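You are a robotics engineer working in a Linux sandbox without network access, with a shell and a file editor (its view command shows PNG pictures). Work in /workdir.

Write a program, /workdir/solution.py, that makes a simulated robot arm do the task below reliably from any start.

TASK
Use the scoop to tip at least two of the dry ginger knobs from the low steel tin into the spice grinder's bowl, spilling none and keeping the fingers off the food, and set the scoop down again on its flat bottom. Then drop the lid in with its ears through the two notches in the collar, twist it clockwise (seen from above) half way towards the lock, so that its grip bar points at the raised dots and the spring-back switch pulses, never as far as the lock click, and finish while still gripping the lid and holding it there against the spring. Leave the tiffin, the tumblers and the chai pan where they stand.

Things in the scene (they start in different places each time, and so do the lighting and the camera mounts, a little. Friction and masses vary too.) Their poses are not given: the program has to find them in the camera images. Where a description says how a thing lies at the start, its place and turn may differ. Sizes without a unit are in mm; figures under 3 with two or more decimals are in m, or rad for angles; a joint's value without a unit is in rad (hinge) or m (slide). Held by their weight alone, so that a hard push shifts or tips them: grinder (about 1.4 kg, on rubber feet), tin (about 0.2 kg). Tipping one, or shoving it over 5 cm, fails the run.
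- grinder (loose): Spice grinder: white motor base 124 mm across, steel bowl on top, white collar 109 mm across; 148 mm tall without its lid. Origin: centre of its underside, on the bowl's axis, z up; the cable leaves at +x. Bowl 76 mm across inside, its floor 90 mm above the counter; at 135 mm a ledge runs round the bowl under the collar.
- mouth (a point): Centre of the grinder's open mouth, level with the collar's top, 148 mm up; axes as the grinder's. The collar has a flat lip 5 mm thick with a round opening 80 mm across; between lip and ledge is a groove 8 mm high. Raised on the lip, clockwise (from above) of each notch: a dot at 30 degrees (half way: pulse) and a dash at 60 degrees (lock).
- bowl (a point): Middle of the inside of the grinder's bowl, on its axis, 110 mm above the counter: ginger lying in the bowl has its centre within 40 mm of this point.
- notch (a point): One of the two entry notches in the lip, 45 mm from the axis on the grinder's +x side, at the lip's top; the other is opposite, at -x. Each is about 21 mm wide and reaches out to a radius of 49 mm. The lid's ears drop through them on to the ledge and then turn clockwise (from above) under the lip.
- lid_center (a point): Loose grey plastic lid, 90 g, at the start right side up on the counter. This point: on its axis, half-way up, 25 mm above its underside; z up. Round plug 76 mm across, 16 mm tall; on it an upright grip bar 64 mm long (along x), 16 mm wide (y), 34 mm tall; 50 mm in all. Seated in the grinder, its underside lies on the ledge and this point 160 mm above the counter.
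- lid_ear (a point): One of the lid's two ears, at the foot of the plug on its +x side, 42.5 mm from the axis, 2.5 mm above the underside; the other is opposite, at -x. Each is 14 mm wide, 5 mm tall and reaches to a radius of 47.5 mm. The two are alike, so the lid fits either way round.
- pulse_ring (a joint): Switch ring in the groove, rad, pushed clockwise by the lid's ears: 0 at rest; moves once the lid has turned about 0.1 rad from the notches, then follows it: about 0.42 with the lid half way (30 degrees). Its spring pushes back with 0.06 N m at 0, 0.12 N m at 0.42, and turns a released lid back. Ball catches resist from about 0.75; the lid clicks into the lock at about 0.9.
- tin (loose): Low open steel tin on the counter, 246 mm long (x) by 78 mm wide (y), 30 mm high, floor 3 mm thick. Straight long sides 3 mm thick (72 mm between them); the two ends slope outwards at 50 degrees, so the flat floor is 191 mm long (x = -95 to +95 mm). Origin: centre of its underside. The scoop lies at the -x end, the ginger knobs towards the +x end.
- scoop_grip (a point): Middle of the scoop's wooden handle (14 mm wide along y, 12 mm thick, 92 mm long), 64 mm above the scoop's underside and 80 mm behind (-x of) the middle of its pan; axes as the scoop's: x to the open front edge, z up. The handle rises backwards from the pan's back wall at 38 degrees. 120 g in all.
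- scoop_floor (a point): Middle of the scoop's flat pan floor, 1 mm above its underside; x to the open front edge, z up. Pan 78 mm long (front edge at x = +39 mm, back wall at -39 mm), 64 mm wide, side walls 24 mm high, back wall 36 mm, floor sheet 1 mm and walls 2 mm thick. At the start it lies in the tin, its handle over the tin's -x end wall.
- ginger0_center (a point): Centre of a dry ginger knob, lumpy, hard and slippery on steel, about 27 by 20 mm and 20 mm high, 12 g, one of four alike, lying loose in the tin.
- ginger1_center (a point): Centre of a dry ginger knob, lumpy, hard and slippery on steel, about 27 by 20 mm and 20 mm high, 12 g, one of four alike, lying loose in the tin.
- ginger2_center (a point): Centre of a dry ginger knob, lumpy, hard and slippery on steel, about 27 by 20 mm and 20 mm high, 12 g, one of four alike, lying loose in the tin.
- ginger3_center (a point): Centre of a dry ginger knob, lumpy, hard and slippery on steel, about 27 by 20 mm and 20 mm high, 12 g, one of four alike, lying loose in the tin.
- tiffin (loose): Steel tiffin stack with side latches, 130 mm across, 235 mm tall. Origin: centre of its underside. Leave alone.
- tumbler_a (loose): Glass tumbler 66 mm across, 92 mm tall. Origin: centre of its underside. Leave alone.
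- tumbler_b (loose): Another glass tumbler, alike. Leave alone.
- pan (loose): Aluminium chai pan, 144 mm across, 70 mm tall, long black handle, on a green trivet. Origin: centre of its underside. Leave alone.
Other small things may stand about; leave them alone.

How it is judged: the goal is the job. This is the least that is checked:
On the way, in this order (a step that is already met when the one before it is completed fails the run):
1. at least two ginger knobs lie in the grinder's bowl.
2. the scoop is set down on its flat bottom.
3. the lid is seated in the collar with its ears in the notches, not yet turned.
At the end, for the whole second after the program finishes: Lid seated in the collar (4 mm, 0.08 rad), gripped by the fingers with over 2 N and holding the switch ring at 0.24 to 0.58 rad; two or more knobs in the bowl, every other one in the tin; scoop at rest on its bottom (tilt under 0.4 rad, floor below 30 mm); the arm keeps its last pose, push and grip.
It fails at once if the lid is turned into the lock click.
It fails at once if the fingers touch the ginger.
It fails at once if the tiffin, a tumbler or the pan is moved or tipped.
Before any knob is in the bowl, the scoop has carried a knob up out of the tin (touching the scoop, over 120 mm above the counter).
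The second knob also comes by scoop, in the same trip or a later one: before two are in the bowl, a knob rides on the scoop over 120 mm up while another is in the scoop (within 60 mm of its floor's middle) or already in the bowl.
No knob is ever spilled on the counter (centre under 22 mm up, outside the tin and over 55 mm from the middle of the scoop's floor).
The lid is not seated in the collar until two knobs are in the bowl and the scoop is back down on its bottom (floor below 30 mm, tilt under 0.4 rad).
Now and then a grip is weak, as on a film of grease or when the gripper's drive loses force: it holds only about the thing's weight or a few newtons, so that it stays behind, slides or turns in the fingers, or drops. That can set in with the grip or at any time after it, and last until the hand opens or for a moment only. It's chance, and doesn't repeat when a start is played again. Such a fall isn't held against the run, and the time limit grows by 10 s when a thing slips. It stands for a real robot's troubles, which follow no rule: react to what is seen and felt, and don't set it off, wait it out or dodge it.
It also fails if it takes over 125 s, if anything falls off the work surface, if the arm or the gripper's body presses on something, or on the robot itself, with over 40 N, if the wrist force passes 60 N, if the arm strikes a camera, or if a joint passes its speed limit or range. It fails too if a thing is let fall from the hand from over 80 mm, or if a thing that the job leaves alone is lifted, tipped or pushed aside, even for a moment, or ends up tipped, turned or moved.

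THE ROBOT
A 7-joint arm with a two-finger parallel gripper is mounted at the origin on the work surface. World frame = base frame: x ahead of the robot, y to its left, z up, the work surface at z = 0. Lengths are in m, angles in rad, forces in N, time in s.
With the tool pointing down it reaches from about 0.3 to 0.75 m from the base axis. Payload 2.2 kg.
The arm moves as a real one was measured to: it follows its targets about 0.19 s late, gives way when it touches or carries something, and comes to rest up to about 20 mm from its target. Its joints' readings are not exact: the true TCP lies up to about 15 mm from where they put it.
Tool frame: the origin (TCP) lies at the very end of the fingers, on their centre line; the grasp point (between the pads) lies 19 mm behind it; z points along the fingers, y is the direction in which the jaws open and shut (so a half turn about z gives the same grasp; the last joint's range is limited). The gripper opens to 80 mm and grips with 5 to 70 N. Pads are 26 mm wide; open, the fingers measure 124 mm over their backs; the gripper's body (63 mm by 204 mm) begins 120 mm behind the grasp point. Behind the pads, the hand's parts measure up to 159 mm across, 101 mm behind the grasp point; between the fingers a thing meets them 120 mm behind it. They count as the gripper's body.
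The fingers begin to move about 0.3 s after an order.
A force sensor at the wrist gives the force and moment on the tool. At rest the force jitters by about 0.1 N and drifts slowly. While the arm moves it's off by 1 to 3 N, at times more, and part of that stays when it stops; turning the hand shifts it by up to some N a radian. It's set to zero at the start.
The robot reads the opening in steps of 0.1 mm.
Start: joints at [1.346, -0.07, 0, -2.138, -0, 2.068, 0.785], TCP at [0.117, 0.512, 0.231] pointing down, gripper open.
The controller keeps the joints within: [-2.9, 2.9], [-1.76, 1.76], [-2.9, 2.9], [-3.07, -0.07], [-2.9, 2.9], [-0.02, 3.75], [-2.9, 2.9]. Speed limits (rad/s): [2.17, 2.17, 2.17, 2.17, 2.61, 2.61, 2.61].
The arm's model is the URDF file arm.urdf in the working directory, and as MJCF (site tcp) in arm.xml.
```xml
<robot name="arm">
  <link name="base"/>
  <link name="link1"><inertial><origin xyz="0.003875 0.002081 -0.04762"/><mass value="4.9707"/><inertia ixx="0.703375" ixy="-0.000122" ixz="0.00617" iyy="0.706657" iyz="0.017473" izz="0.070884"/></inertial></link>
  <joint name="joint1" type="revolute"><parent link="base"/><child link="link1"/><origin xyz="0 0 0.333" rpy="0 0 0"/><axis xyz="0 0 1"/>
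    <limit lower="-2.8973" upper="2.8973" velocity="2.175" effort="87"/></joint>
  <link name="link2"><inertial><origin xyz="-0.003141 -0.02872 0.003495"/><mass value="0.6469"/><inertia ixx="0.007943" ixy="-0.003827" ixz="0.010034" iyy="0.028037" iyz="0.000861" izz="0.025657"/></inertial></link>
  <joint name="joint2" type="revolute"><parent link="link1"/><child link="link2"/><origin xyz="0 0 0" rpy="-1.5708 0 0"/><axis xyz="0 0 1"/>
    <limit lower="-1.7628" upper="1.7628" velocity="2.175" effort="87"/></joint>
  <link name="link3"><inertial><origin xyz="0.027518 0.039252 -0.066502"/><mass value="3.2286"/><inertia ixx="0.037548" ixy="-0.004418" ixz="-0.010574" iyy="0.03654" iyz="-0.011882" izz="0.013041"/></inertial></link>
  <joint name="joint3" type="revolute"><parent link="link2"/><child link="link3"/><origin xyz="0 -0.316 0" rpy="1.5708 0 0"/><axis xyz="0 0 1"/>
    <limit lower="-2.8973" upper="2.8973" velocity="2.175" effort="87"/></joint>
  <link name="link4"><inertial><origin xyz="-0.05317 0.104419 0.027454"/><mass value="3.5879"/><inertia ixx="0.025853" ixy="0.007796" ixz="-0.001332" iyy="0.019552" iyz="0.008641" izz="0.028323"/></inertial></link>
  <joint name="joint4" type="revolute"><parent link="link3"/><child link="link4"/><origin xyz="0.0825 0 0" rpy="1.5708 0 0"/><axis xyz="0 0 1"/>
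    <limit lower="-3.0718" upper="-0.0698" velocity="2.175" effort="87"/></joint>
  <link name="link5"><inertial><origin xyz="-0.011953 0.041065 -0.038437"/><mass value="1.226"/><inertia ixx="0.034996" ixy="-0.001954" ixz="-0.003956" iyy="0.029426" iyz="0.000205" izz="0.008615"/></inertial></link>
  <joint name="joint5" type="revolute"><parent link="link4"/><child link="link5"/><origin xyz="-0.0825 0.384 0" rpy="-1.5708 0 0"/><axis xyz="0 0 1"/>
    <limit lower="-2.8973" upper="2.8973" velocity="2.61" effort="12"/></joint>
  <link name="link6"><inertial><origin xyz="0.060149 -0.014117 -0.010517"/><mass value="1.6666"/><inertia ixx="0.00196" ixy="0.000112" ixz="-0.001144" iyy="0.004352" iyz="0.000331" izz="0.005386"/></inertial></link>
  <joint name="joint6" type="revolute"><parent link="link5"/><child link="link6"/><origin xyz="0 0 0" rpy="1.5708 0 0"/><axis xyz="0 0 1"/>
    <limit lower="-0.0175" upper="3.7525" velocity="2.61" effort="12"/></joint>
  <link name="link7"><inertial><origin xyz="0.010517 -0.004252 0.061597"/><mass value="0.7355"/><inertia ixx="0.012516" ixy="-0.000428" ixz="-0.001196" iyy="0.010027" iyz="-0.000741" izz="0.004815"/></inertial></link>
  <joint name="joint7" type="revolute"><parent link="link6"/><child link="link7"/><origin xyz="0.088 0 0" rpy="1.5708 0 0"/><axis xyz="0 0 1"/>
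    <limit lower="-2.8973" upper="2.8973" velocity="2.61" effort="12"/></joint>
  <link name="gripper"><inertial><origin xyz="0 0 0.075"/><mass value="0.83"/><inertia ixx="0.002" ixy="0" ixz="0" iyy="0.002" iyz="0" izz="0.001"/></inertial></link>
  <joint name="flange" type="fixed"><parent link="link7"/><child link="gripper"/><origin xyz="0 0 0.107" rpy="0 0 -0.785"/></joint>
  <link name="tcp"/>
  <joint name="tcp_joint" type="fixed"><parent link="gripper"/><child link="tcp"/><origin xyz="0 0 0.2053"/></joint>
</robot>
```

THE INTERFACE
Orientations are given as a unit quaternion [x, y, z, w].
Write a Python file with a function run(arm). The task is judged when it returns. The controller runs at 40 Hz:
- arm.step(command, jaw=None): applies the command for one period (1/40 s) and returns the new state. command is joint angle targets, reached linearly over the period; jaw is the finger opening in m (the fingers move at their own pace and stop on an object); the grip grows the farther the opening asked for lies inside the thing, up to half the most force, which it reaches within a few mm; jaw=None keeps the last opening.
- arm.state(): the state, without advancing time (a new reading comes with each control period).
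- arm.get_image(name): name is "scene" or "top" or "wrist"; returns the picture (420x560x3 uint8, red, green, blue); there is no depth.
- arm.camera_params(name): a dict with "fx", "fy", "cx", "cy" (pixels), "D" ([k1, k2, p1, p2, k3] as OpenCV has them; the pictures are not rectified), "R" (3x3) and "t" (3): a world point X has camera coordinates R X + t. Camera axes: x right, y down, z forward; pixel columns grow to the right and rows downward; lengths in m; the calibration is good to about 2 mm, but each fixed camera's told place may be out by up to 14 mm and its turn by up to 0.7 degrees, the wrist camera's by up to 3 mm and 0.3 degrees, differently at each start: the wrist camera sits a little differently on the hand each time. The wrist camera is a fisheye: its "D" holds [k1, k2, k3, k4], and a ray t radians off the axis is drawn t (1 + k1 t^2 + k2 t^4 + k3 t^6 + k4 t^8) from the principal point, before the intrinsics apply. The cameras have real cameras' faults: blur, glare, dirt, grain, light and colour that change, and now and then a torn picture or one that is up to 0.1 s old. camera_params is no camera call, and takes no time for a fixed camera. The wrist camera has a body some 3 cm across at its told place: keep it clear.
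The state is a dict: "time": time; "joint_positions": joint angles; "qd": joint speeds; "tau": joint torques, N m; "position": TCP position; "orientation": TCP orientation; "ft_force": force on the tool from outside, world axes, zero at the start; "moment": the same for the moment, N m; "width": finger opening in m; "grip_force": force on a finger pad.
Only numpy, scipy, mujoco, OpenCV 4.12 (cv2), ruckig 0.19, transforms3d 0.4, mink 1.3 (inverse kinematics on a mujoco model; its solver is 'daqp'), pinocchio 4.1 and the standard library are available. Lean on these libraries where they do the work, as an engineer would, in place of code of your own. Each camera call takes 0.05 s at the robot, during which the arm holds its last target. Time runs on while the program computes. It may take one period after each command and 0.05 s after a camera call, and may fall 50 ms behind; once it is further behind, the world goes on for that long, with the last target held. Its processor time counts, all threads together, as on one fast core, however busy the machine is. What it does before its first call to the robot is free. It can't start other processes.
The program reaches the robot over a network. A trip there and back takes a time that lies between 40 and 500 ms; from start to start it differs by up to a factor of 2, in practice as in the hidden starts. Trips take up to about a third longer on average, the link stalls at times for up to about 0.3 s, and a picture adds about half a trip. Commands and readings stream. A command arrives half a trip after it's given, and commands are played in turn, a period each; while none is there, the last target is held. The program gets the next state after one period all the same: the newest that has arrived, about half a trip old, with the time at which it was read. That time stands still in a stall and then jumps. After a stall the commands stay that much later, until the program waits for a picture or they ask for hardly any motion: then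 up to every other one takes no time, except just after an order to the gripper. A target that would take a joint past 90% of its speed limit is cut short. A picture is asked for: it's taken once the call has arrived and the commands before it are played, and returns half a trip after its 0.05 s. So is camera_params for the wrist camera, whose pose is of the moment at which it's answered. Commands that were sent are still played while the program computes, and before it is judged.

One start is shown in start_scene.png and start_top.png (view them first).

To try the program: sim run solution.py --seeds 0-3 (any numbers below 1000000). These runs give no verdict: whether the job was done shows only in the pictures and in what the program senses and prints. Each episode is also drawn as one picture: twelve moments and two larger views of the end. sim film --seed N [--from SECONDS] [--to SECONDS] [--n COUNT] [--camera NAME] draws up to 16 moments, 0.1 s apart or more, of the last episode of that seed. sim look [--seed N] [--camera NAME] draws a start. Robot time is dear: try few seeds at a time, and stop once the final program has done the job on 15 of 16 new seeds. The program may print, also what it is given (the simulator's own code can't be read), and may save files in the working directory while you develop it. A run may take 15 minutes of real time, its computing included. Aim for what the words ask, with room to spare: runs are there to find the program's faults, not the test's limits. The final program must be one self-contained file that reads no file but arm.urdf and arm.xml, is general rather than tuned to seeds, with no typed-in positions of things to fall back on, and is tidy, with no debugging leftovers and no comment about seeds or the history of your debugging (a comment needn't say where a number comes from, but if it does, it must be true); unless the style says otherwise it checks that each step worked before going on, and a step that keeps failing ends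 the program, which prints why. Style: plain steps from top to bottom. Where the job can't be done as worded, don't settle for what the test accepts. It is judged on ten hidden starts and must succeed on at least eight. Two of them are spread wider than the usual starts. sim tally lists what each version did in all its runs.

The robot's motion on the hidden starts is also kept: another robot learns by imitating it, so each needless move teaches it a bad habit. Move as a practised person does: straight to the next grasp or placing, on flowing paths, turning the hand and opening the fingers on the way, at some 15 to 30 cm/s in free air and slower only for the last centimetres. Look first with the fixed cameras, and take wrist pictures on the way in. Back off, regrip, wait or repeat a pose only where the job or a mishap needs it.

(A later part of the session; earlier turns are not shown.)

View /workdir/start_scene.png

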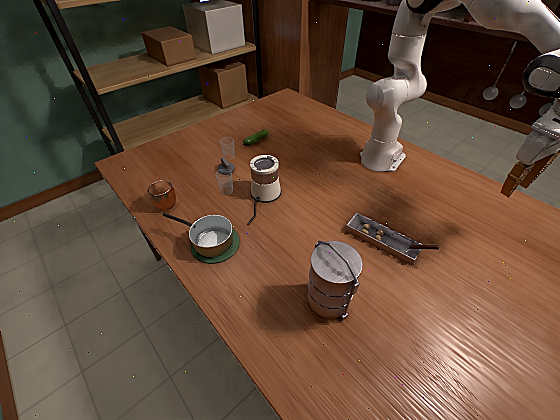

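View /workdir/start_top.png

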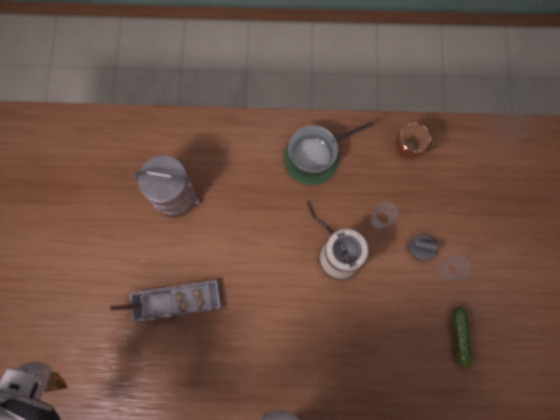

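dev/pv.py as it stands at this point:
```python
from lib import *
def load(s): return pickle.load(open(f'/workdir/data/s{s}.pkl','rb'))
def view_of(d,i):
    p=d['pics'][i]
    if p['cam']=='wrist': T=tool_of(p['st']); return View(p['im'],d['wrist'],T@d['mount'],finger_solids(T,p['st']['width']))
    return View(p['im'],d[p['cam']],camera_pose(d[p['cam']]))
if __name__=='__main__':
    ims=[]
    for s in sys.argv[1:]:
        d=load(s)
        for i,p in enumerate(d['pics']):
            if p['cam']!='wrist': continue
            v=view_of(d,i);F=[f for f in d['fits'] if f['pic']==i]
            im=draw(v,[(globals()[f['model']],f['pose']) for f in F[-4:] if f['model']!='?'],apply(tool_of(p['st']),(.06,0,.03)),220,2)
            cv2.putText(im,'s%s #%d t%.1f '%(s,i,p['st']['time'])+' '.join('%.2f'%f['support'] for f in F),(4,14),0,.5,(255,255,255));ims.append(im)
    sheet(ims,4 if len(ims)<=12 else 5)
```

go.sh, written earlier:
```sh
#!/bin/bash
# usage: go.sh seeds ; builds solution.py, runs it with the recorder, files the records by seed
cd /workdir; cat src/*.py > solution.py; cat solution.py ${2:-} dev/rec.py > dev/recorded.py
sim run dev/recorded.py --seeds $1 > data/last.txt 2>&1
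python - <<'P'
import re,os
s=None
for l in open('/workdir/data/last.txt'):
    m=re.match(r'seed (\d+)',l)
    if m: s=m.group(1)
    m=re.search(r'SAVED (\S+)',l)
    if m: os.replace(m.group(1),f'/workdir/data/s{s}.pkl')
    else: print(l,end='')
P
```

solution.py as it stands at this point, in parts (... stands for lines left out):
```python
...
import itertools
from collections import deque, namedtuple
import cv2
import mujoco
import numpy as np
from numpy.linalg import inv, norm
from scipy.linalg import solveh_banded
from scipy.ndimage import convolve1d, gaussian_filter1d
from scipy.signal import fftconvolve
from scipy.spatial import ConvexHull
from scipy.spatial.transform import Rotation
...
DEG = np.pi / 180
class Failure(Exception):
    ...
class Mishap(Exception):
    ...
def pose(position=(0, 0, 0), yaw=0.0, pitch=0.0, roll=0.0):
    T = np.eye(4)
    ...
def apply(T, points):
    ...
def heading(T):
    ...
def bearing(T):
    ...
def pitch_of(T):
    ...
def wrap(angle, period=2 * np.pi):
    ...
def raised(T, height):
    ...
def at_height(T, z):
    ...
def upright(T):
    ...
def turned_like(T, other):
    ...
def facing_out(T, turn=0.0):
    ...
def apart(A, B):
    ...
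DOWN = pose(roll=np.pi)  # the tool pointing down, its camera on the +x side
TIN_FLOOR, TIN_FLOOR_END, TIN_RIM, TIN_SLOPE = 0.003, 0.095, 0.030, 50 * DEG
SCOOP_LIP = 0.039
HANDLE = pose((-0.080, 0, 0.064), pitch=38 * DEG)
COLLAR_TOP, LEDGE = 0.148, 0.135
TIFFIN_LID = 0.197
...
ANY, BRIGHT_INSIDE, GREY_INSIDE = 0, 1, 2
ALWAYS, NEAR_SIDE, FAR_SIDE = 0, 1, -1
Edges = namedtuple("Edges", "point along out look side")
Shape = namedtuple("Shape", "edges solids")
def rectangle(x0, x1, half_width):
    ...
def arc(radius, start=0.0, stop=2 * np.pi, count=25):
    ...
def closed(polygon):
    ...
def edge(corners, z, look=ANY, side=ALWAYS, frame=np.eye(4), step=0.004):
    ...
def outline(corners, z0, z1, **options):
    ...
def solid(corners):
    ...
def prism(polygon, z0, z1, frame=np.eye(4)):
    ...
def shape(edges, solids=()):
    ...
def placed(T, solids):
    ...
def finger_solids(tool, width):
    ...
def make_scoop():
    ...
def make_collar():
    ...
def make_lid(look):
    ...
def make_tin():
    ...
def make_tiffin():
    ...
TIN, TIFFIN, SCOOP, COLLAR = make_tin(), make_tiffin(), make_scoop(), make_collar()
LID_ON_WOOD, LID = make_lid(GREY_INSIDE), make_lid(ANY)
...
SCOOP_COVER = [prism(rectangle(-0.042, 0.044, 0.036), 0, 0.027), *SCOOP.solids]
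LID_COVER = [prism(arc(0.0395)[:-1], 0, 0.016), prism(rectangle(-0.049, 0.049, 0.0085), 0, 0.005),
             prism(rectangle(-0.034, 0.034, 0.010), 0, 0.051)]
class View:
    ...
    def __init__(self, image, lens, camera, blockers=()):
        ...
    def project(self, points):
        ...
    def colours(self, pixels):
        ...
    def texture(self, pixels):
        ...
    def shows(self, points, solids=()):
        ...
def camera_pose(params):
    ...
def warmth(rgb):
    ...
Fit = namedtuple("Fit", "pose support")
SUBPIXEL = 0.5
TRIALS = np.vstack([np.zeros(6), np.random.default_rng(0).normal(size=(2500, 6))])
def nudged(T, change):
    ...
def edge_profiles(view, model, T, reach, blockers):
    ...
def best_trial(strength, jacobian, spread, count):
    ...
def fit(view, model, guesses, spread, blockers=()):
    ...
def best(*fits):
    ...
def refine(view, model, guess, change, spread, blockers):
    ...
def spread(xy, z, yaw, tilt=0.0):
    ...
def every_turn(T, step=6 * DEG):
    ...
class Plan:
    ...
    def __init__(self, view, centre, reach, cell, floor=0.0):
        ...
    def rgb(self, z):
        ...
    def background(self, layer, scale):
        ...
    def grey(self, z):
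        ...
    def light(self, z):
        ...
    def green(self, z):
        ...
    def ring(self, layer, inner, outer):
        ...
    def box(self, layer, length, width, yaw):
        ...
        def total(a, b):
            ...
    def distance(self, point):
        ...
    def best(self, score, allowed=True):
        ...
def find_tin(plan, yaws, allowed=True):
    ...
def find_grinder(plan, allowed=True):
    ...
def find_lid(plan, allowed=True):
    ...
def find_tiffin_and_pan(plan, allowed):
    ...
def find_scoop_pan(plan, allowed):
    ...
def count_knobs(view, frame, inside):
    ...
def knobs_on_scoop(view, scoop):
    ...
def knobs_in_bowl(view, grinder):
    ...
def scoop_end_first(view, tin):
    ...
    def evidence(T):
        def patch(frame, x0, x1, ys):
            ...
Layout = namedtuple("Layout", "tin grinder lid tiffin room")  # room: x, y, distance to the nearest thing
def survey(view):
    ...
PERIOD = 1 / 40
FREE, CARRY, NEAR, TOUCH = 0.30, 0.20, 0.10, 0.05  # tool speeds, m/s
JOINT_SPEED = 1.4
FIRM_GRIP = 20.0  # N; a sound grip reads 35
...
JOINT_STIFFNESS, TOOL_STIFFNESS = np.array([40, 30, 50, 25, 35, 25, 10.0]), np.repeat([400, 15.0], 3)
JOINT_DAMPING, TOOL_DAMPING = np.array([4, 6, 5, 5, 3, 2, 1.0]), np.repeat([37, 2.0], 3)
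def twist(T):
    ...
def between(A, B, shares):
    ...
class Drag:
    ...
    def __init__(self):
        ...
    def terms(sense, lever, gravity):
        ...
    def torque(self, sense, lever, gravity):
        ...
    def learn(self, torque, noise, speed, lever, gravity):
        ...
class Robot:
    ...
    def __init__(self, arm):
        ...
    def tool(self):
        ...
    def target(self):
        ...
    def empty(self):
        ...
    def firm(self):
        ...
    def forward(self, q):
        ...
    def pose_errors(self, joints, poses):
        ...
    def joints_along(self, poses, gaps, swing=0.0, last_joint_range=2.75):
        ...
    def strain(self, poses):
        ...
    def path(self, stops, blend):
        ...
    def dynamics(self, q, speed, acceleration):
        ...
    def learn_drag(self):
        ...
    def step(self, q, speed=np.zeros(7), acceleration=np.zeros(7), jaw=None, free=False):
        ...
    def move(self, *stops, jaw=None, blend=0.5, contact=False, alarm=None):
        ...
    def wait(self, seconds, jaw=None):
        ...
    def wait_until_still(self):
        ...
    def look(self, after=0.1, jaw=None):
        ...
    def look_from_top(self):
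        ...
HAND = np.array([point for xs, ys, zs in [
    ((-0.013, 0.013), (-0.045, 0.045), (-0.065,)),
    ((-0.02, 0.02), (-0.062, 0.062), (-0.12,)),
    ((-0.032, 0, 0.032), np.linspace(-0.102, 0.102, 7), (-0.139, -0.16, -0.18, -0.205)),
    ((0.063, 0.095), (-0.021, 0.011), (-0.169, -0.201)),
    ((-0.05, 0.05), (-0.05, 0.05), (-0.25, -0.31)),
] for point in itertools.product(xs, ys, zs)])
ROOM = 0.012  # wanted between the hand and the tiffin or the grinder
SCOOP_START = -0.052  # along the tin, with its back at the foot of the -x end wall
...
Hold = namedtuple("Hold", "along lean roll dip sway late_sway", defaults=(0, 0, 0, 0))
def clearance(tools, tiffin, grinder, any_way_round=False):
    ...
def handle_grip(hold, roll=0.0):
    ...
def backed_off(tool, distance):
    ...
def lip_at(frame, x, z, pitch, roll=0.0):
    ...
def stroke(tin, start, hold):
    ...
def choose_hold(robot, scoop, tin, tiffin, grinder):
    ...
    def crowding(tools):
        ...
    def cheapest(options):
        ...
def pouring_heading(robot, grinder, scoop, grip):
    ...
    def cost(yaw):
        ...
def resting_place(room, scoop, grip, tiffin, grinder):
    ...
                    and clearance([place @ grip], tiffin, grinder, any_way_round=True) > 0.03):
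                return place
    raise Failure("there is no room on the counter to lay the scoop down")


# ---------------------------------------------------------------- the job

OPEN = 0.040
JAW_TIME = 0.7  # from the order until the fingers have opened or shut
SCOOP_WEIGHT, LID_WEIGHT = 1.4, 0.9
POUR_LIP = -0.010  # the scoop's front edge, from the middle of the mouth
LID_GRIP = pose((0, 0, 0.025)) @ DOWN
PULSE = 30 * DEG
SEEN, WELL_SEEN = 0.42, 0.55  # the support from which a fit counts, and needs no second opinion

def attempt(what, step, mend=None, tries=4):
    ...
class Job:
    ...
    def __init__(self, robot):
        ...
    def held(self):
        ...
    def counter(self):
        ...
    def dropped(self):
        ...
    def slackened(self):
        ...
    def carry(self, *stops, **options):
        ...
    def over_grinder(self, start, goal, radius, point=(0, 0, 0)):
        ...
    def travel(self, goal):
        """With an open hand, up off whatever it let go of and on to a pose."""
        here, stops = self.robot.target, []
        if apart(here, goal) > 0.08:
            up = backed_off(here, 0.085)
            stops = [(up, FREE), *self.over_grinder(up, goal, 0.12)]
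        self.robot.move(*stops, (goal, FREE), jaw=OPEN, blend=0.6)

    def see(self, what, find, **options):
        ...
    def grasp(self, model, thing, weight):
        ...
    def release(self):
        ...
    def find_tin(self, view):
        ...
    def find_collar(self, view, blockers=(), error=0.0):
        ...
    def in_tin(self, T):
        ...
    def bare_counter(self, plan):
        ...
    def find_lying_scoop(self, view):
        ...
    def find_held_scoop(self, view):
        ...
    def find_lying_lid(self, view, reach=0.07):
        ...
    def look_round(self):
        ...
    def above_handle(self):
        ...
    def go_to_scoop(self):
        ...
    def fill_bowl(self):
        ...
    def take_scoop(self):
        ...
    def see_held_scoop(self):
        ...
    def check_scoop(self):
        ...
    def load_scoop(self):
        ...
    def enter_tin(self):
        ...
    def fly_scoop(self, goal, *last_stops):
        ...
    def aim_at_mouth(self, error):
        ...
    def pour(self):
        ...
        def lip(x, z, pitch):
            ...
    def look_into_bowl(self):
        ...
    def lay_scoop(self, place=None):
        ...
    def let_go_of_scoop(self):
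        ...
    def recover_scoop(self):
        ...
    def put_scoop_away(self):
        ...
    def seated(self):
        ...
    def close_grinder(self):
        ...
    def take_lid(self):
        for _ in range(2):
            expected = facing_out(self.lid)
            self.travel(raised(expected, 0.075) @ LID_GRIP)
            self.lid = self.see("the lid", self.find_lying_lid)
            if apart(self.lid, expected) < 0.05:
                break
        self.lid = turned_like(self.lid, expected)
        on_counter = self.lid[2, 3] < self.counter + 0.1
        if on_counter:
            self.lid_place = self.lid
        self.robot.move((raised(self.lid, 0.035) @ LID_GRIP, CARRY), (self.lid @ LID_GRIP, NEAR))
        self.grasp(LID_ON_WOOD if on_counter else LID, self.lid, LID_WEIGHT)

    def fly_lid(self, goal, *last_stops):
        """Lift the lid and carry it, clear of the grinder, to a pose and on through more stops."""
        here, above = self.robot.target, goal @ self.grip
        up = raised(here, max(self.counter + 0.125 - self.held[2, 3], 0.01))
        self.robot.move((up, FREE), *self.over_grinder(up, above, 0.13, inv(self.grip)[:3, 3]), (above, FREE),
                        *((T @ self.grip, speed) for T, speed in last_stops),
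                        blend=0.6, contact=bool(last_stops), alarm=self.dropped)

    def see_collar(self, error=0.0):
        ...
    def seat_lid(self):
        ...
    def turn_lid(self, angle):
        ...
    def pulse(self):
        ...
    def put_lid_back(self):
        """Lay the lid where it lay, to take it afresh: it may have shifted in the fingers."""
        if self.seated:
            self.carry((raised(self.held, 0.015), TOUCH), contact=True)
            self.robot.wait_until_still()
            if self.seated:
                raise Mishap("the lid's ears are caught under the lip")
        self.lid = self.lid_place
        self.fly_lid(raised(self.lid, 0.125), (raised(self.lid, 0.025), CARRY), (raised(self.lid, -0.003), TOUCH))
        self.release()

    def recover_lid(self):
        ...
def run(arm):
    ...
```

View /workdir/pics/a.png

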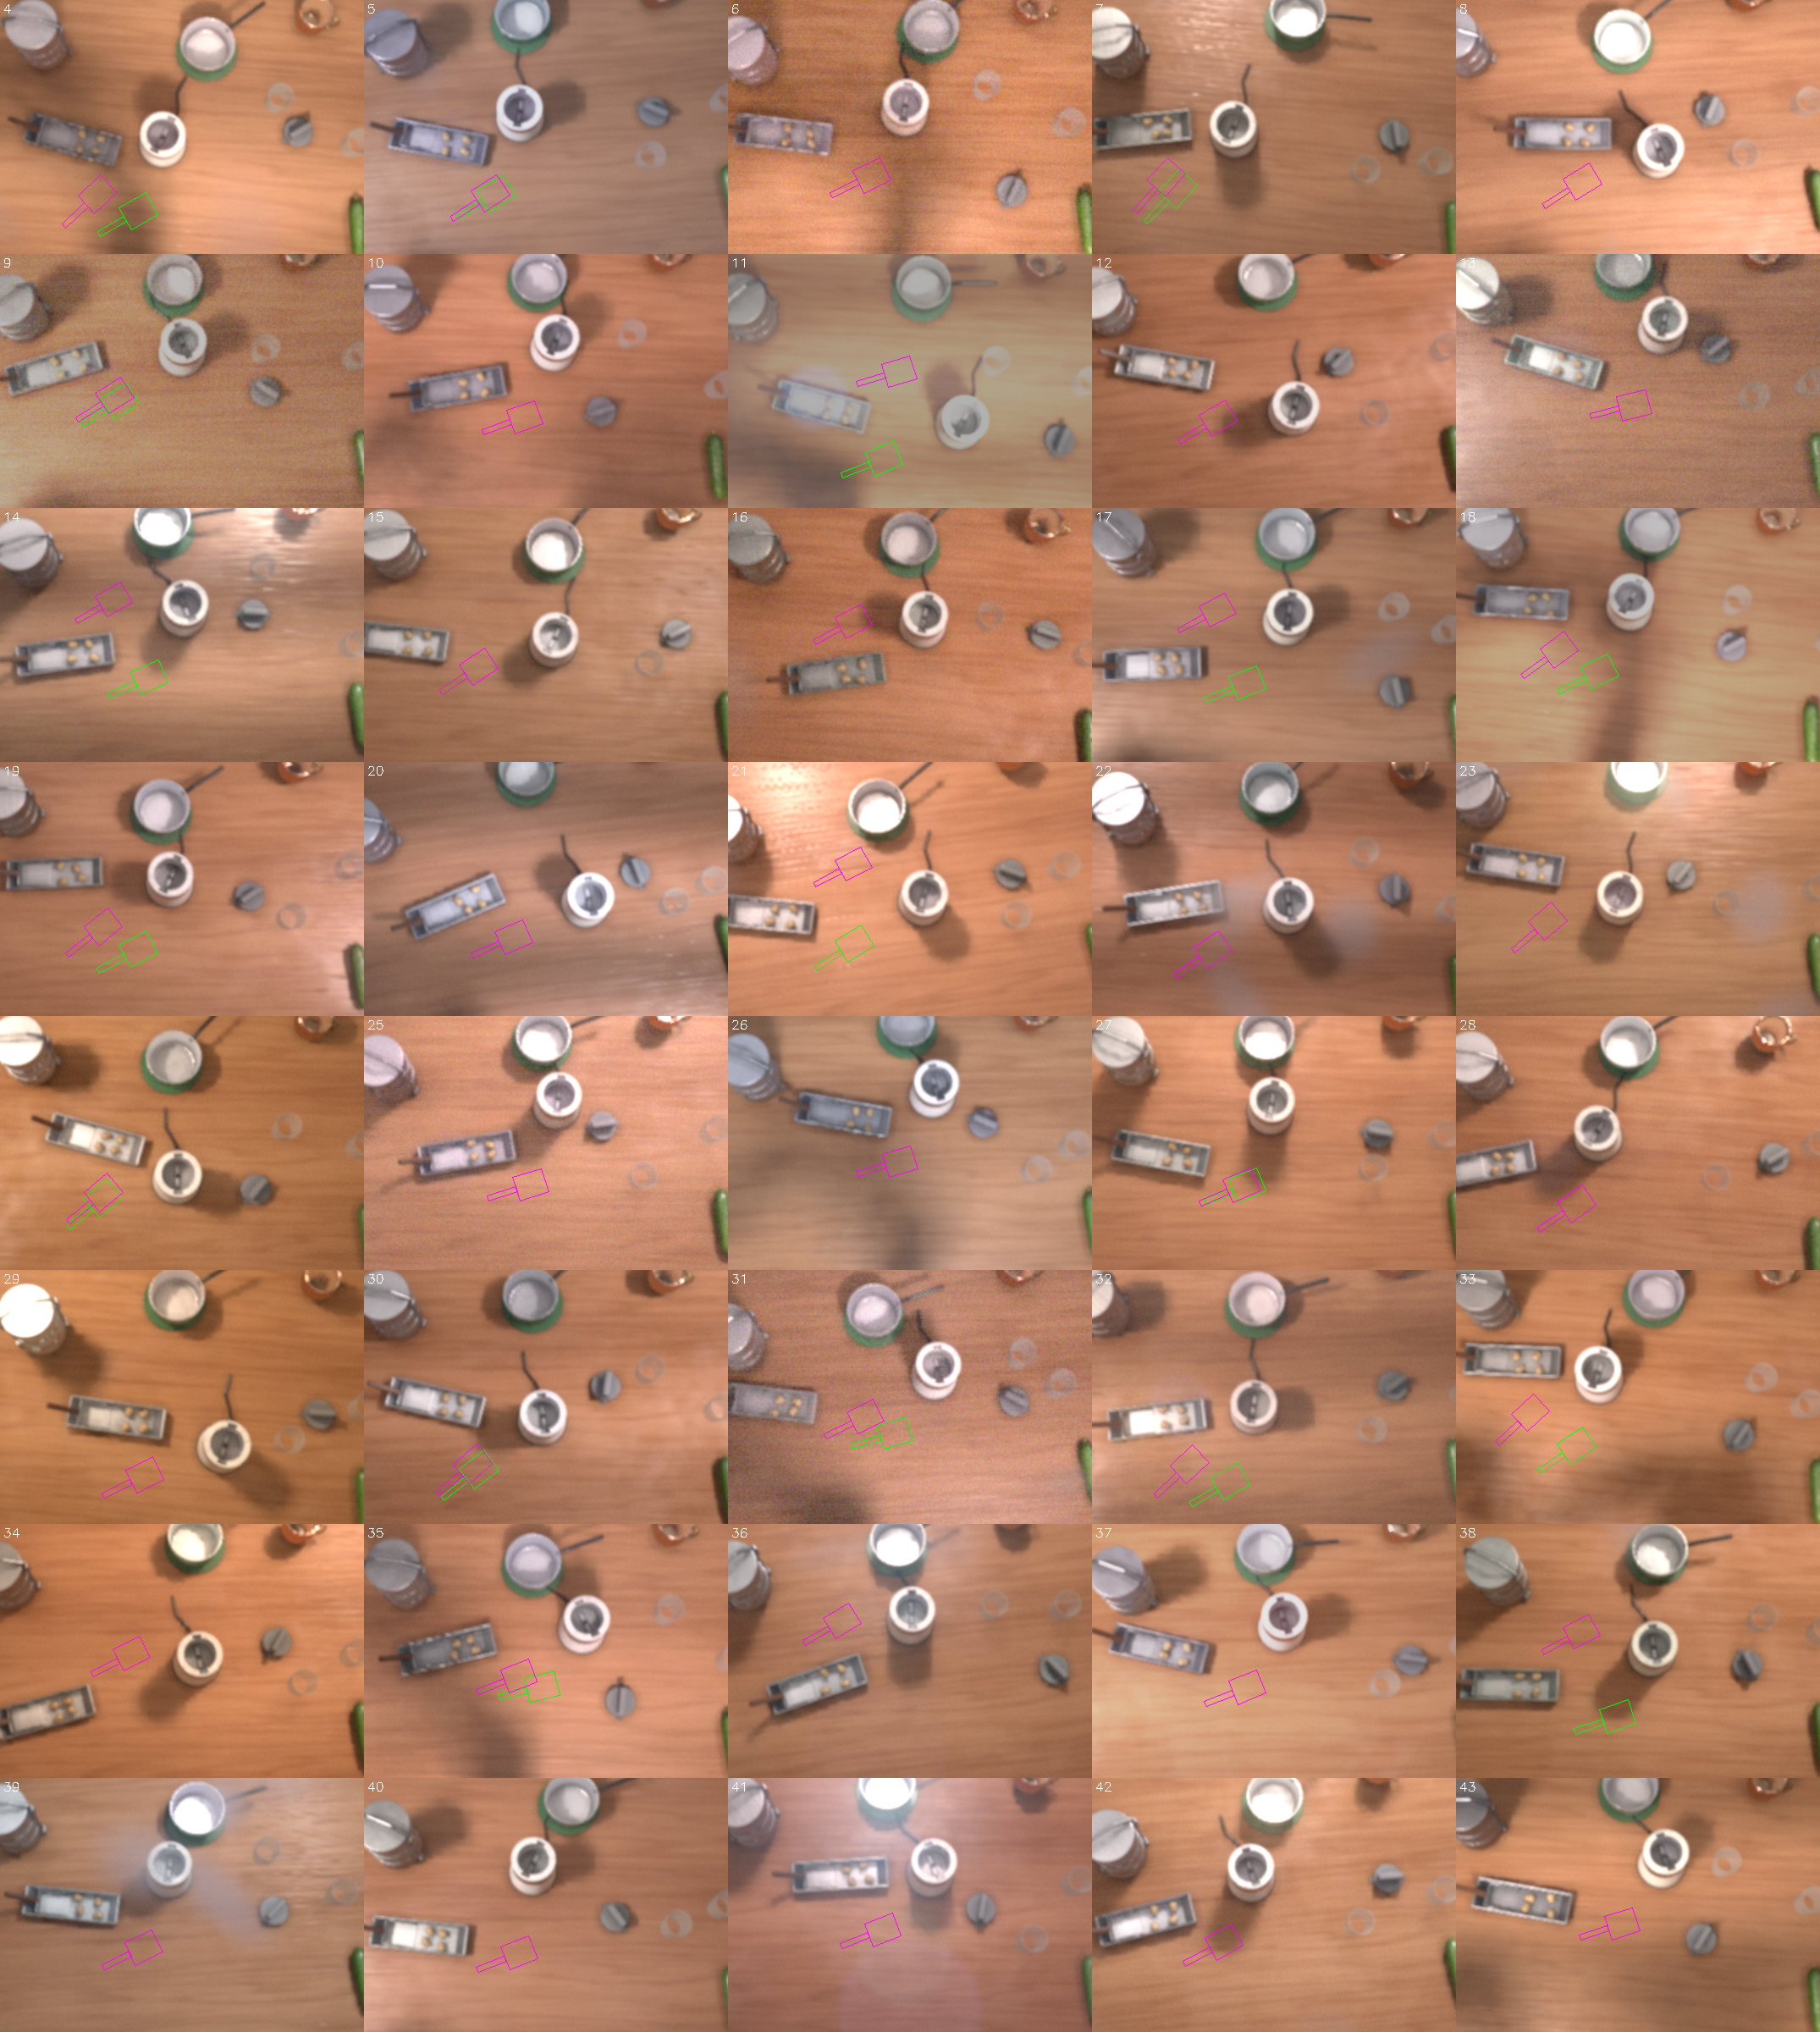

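```bash
cd /workdir && python - <<'E'
import sys;sys.path.insert(0,'/workdir/dev')
from pv import *
for s in (31,33,9,3,4,5,7,11,25,26,39,41,50,51,52,53,54):
    d=load(s);p=[p for p in d['pics'] if 'take_lid' in p['where'] and 'grasp' in p['where']][0];print(s,'%.1f'%((p['job']['lid'][2,3]-p['job']['tin'][2,3])*1e3),end=' | ')
def sub(f,a,b):
    s=open(f).read(); assert s.count(a)==1,(f,a); open(f,'w').write(s.replace(a,b))
f='src/f_job.py'
sub(f,"self.travel(raised(expected, 0.075) @ LID_GRIP)","self.travel(at_height(expected @ LID_GRIP, expected[2, 3] + ABOVE_TUMBLERS))")
sub(f,"up = backed_off(here, 0.085)\n","up = backed_off(here, 0.085)\n            up = at_height(up, max(up[2, 3], self.counter + ABOVE_TUMBLERS))\n")
sub(f,"max(self.counter + 0.125 - self.held[2, 3], 0.01)","max(self.counter + ABOVE_TUMBLERS - self.held[2, 3], 0.01)")
sub(f,"self.fly_lid(raised(self.lid, 0.125), (raised(self.lid, 0.025), CARRY), (raised(self.lid, -0.003), TOUCH))","self.fly_lid(raised(self.lid, ABOVE_TUMBLERS),\n                     (raised(self.lid, 0.025), CARRY), (raised(self.lid, -0.003), TOUCH))")
sub(f,"OPEN = 0.040\n","OPEN = 0.038\nABOVE_TUMBLERS = 0.120\n")
E
cat src/*.py > solution.py; python -m pyflakes solution.py 2>/dev/null; awk 'length>120' solution.py; python - <<'E'
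import re,collections
s=open('/workdir/solution.py').read();c=collections.Counter(re.findall(r'[A-Za-z_]\w*',s))
print([n for n in set(re.findall(r'def (\w+)',s))|set(re.findall(r'\b[A-Z_]{3,}\b',s)) if c[n]<2])
E
sim run solution.py --seeds 100-103
```

```text
31 -1.0 | 33 -6.6 | 9 -4.2 | 3 -2.9 | 4 -3.8 | 5 -1.7 | 7 -5.2 | 11 -3.2 | 25 -1.7 | 26 -2.4 | 39 -1.7 | 41 -2.8 | 50 -3.3 | 51 0.2 | 52 -4.2 | 53 -0.3 | 54 -3.8 | ['INTER_AREA', 'BORDER_REPLICATE', 'MORPH_ELLIPSE', 'TIN_SLOPE', 'WARP_INVERSE_MAP']
seed 100: ran (33.22 s, 0.79 s of it while the program computed)
  peaks (forces smoothed over 0.04 s; joint_speed as a share of its limit): {'wrist_N': 4.62, 'joint_speed': 0.52}
  printed:
    4 knobs counted in the bowl
    lid turned 30 degrees against 0.17 N m
seed 101: ran (35.49 s, 0.58 s of it while the program computed)
  peaks (forces smoothed over 0.04 s; joint_speed as a share of its limit): {'wrist_N': 4.52, 'joint_speed': 0.54}
  printed:
    4 knobs counted in the bowl
    lid turned 30 degrees against 0.12 N m
seed 102: ran (32.26 s, 0.91 s of it while the program computed)
  peaks (forces smoothed over 0.04 s; joint_speed as a share of its limit): {'wrist_N': 4.08, 'joint_speed': 0.5}
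  printed:
    2 knobs counted in the bowl
    lid turned 30 degrees against 0.14 N m
seed 103: ran (31.59 s, 0.83 s of it while the program computed)
  peaks (forces smoothed over 0.04 s; joint_speed as a share of its limit): {'wrist_N': 5.92, 'joint_speed': 0.54}
  printed:
    2 knobs counted in the bowl
    lid turned 30 degrees against 0.18 N m
seed 100 drawn, picture: /workdir/pics/film_38_100.png
seed 101 drawn, picture: /workdir/pics/film_38_101.png
seed 102 drawn, picture: /workdir/pics/film_38_102.png
seed 103 drawn, picture: /workdir/pics/film_38_103.png
4 run
```

```bash
cd /workdir && for s in 102 103; do sim film --seed $s --from 6 --to 21 --n 16 --camera wrist; done; python - <<'E'
import cv2,numpy as np
r=[cv2.imread(f'/workdir/pics/film_38_{s}.png')[675:] for s in (100,101,102,103)]
cv2.imwrite('/workdir/pics/a.png',np.vstack(r))
E
ls -t pics | head -4
```

View /workdir/pics/a.png

```text
picture: /workdir/pics/part_2_102.png
picture: /workdir/pics/part_3_103.png
a.png
part_3_103.png
part_2_102.png
film_38_103.png
```

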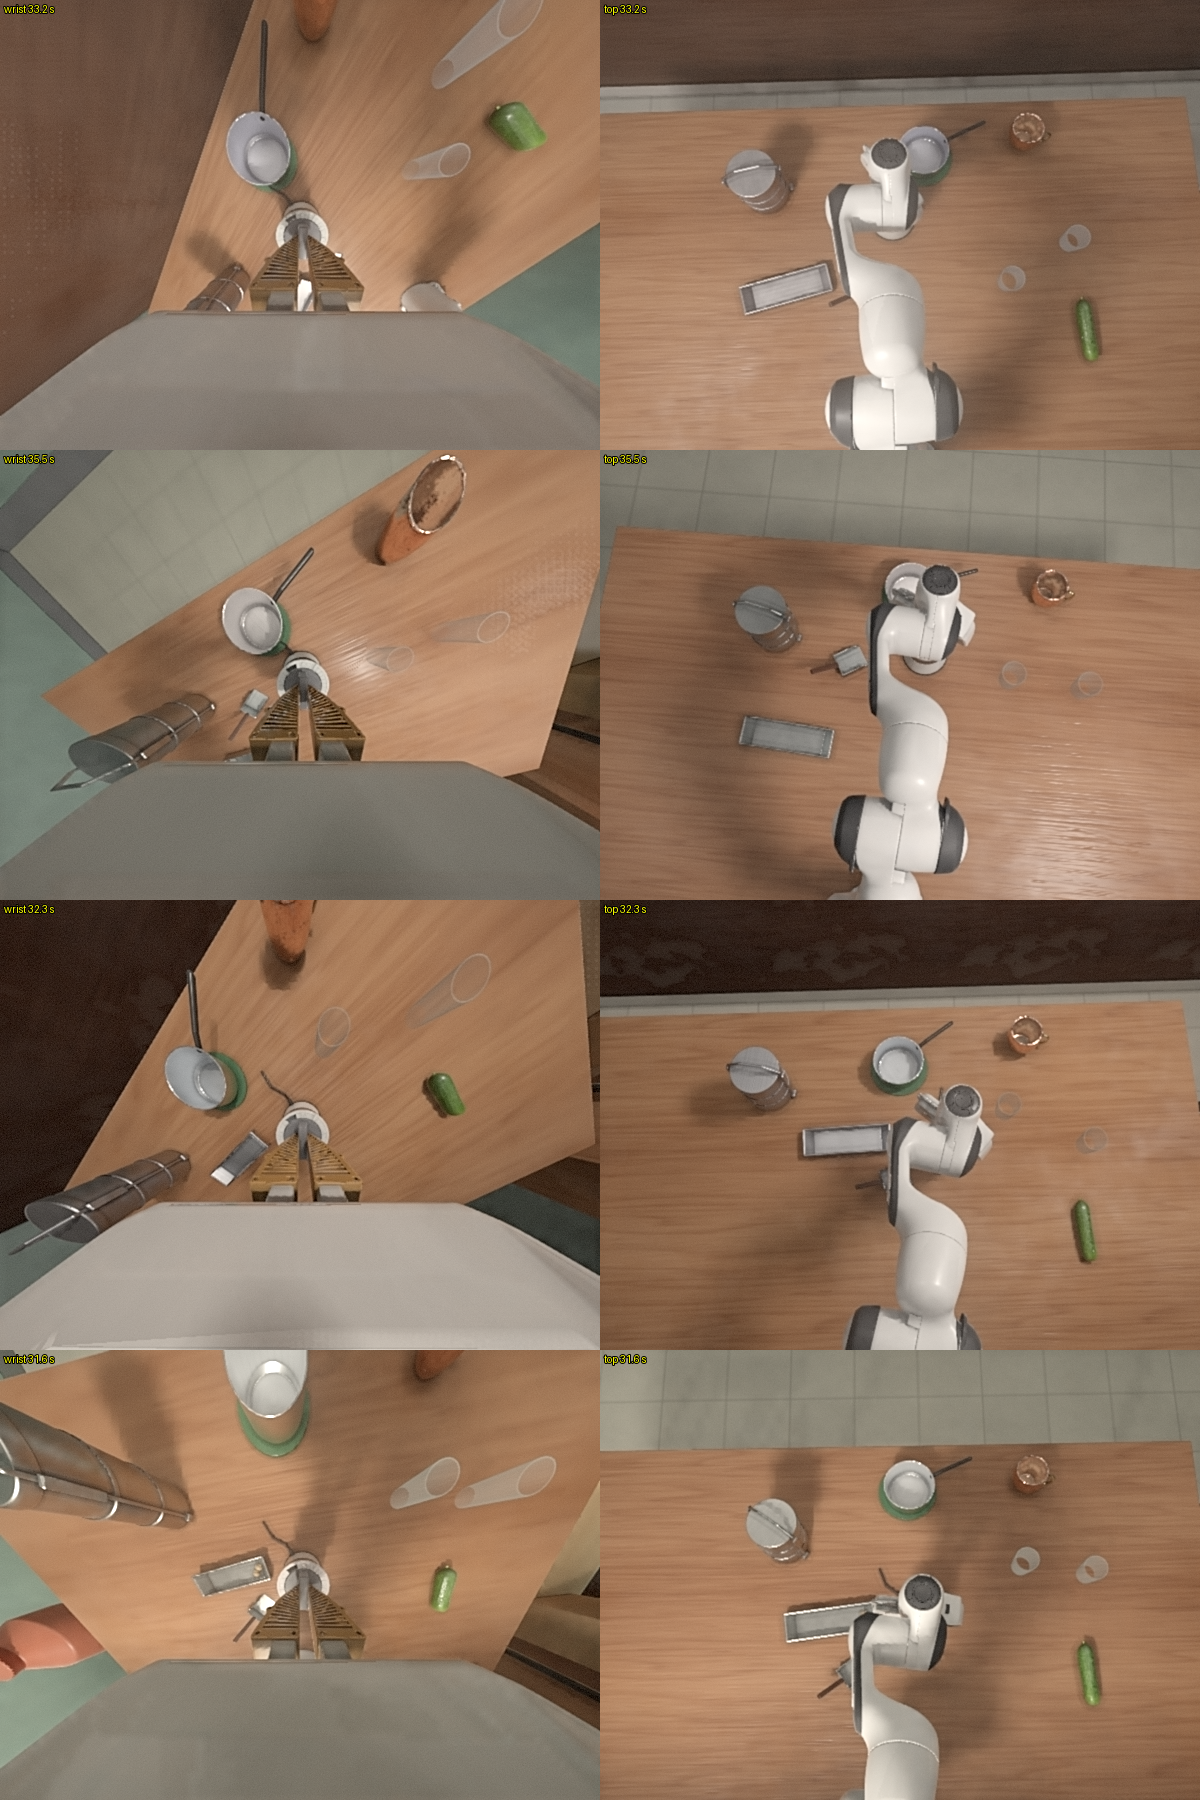

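View /workdir/pics/part_2_102.png

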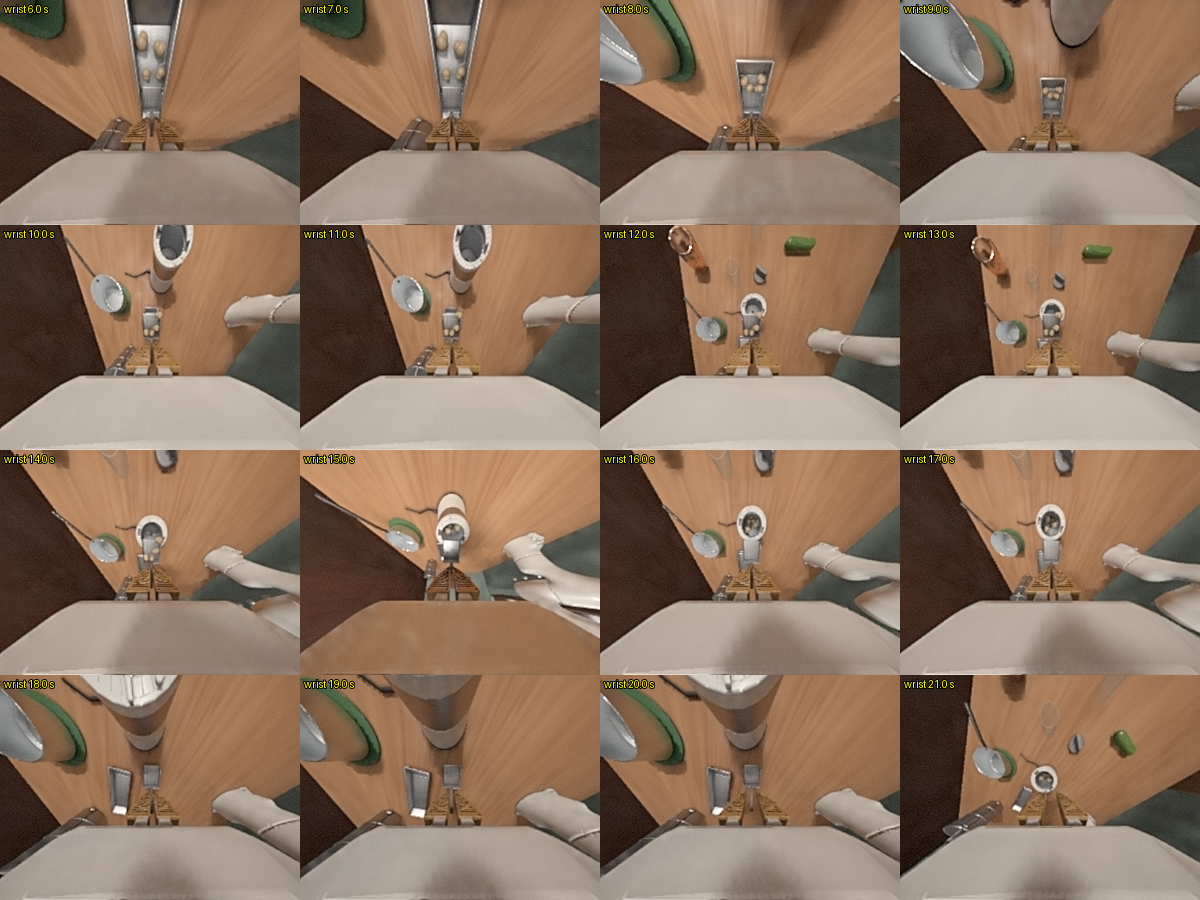

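```bash
cd /workdir && sim film --seed 102 --from 13.8 --to 16.8 --n 4 --camera wrist; f=$(ls -t pics/part_*102.png | head -1); python - <<E
import cv2,numpy as np
im=cv2.imread('$f');print(im.shape)
a=cv2.imread('/workdir/pics/part_2_102.png')
r=[cv2.resize(a[225*(k//4)+45:225*(k//4)+135,300*(k%4)+110:300*(k%4)+190],None,fx=5,fy=5,interpolation=cv2.INTER_CUBIC) for k in (6,8,9,11)]
cv2.imwrite('/workdir/pics/a.png',np.hstack(r))
E
```

View /workdir/pics/a.png

```text
picture: /workdir/pics/part_4_102.png
(900, 1200, 3)
```

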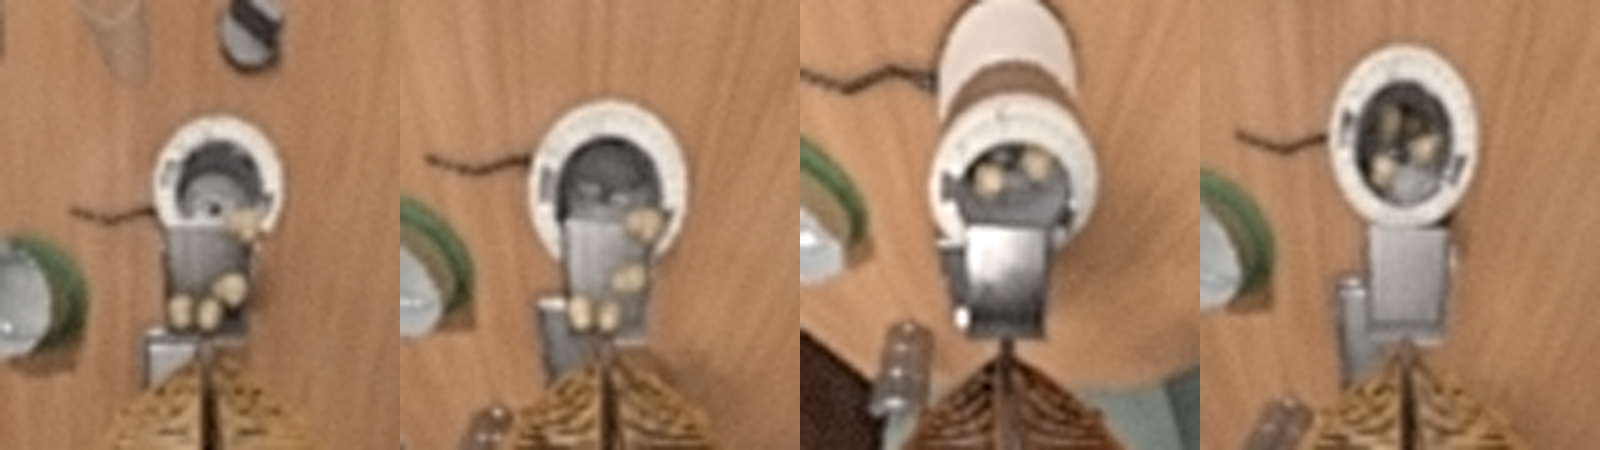

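```bash
cd /workdir && cat > dev/t10.py <<'E'
from pv import *
ims=[]
def maps(view,frame):
    x,y=np.meshgrid(*[np.arange(-0.054,0.054,.0015)]*2,indexing='ij');rgb=view.colours(view.project(apply(frame,np.dstack([x,y,0*x]))))
    ye=(0.4*rgb[...,0]+0.6*rgb[...,1]-rgb[...,2])/rgb.mean(2)
    a=np.clip(rgb[...,::-1],0,255).astype(np.uint8);b=cv2.applyColorMap(np.clip((ye+.15)*300,0,255).astype(np.uint8),cv2.COLORMAP_JET)
    return cv2.resize(np.hstack([a,b]),None,fx=2,fy=2)
for s in (31,33,9,3,4,5,7,11,25,26,39,41,50,51,52,53,54,0,1,2,12,13,37):
    d=load(s);P=[i for i,p in enumerate(d['pics']) if 'pour' in p['where']]
    if not P: continue
    try:
        F=lambda i,m:max((f for f in d['fits'] if f['pic']==i and f['model']==m),key=lambda f:f['support'])['pose']
        n=[knobs_on_scoop(view_of(d,i),F(i,'SCOOP')) for i in (P[0]-1,P[0],P[1])];v=view_of(d,P[1]);G=F(P[1],'COLLAR')
    except Exception as e: print(s,e);continue
    im=np.hstack([maps(view_of(d,P[0]),F(P[0],'SCOOP')@pose((0,0,.01))),maps(v,raised(G,.103))]);cv2.putText(im,f'{s}: {n} bowl {knobs_in_bowl(v,G)}',(3,14),0,.5,(255,255,255),2);ims.append(im)
sheet(ims,3)
E
python dev/t10.py
```

View /workdir/pics/a.png

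```text
33 max() iterable argument is empty
Traceback (most recent call last):
  File "/workdir/dev/t10.py", line 9, in <module>
    d=load(s);P=[i for i,p in enumerate(d['pics']) if 'pour' in p['where']]
                                                                ~^^^^^^^^^
KeyError: 'where'
```

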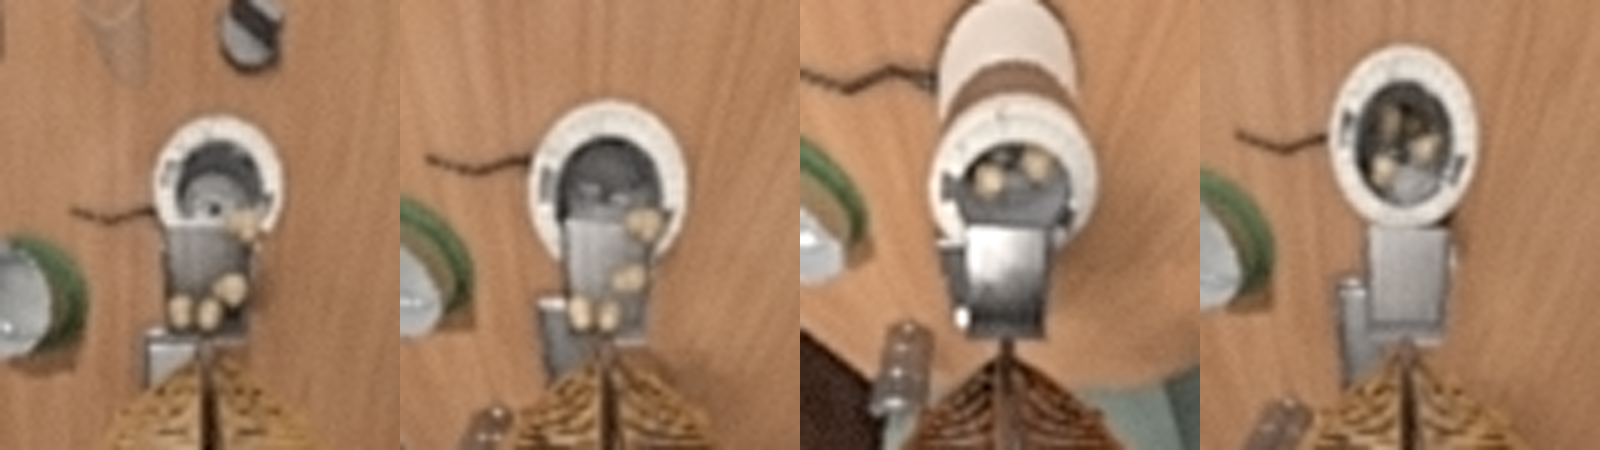

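```bash
cd /workdir && dev/go.sh 102 | head -8; sed -i "s/if 'pour' in p\['where'\]/if 'pour' in p.get('where',())/; s/(31,33,9,/(102,31,33,9,/" dev/t10.py; python dev/t10.py
```

View /workdir/pics/a.png

```text
seed 102: ran (33.62 s, 0.97 s of it while the program computed)
  peaks (forces smoothed over 0.04 s; joint_speed as a share of its limit): {'wrist_N': 3.82, 'joint_speed': 0.52}
  printed:
    4 knobs counted in the bowl
    lid turned 30 degrees against 0.16 N m
    end grip 35 mz 0.14
    hold [20 24  0  0  0  0] weak []
seed 102 drawn, picture: /workdir/pics/film_39_102.png
33 max() iterable argument is empty
```

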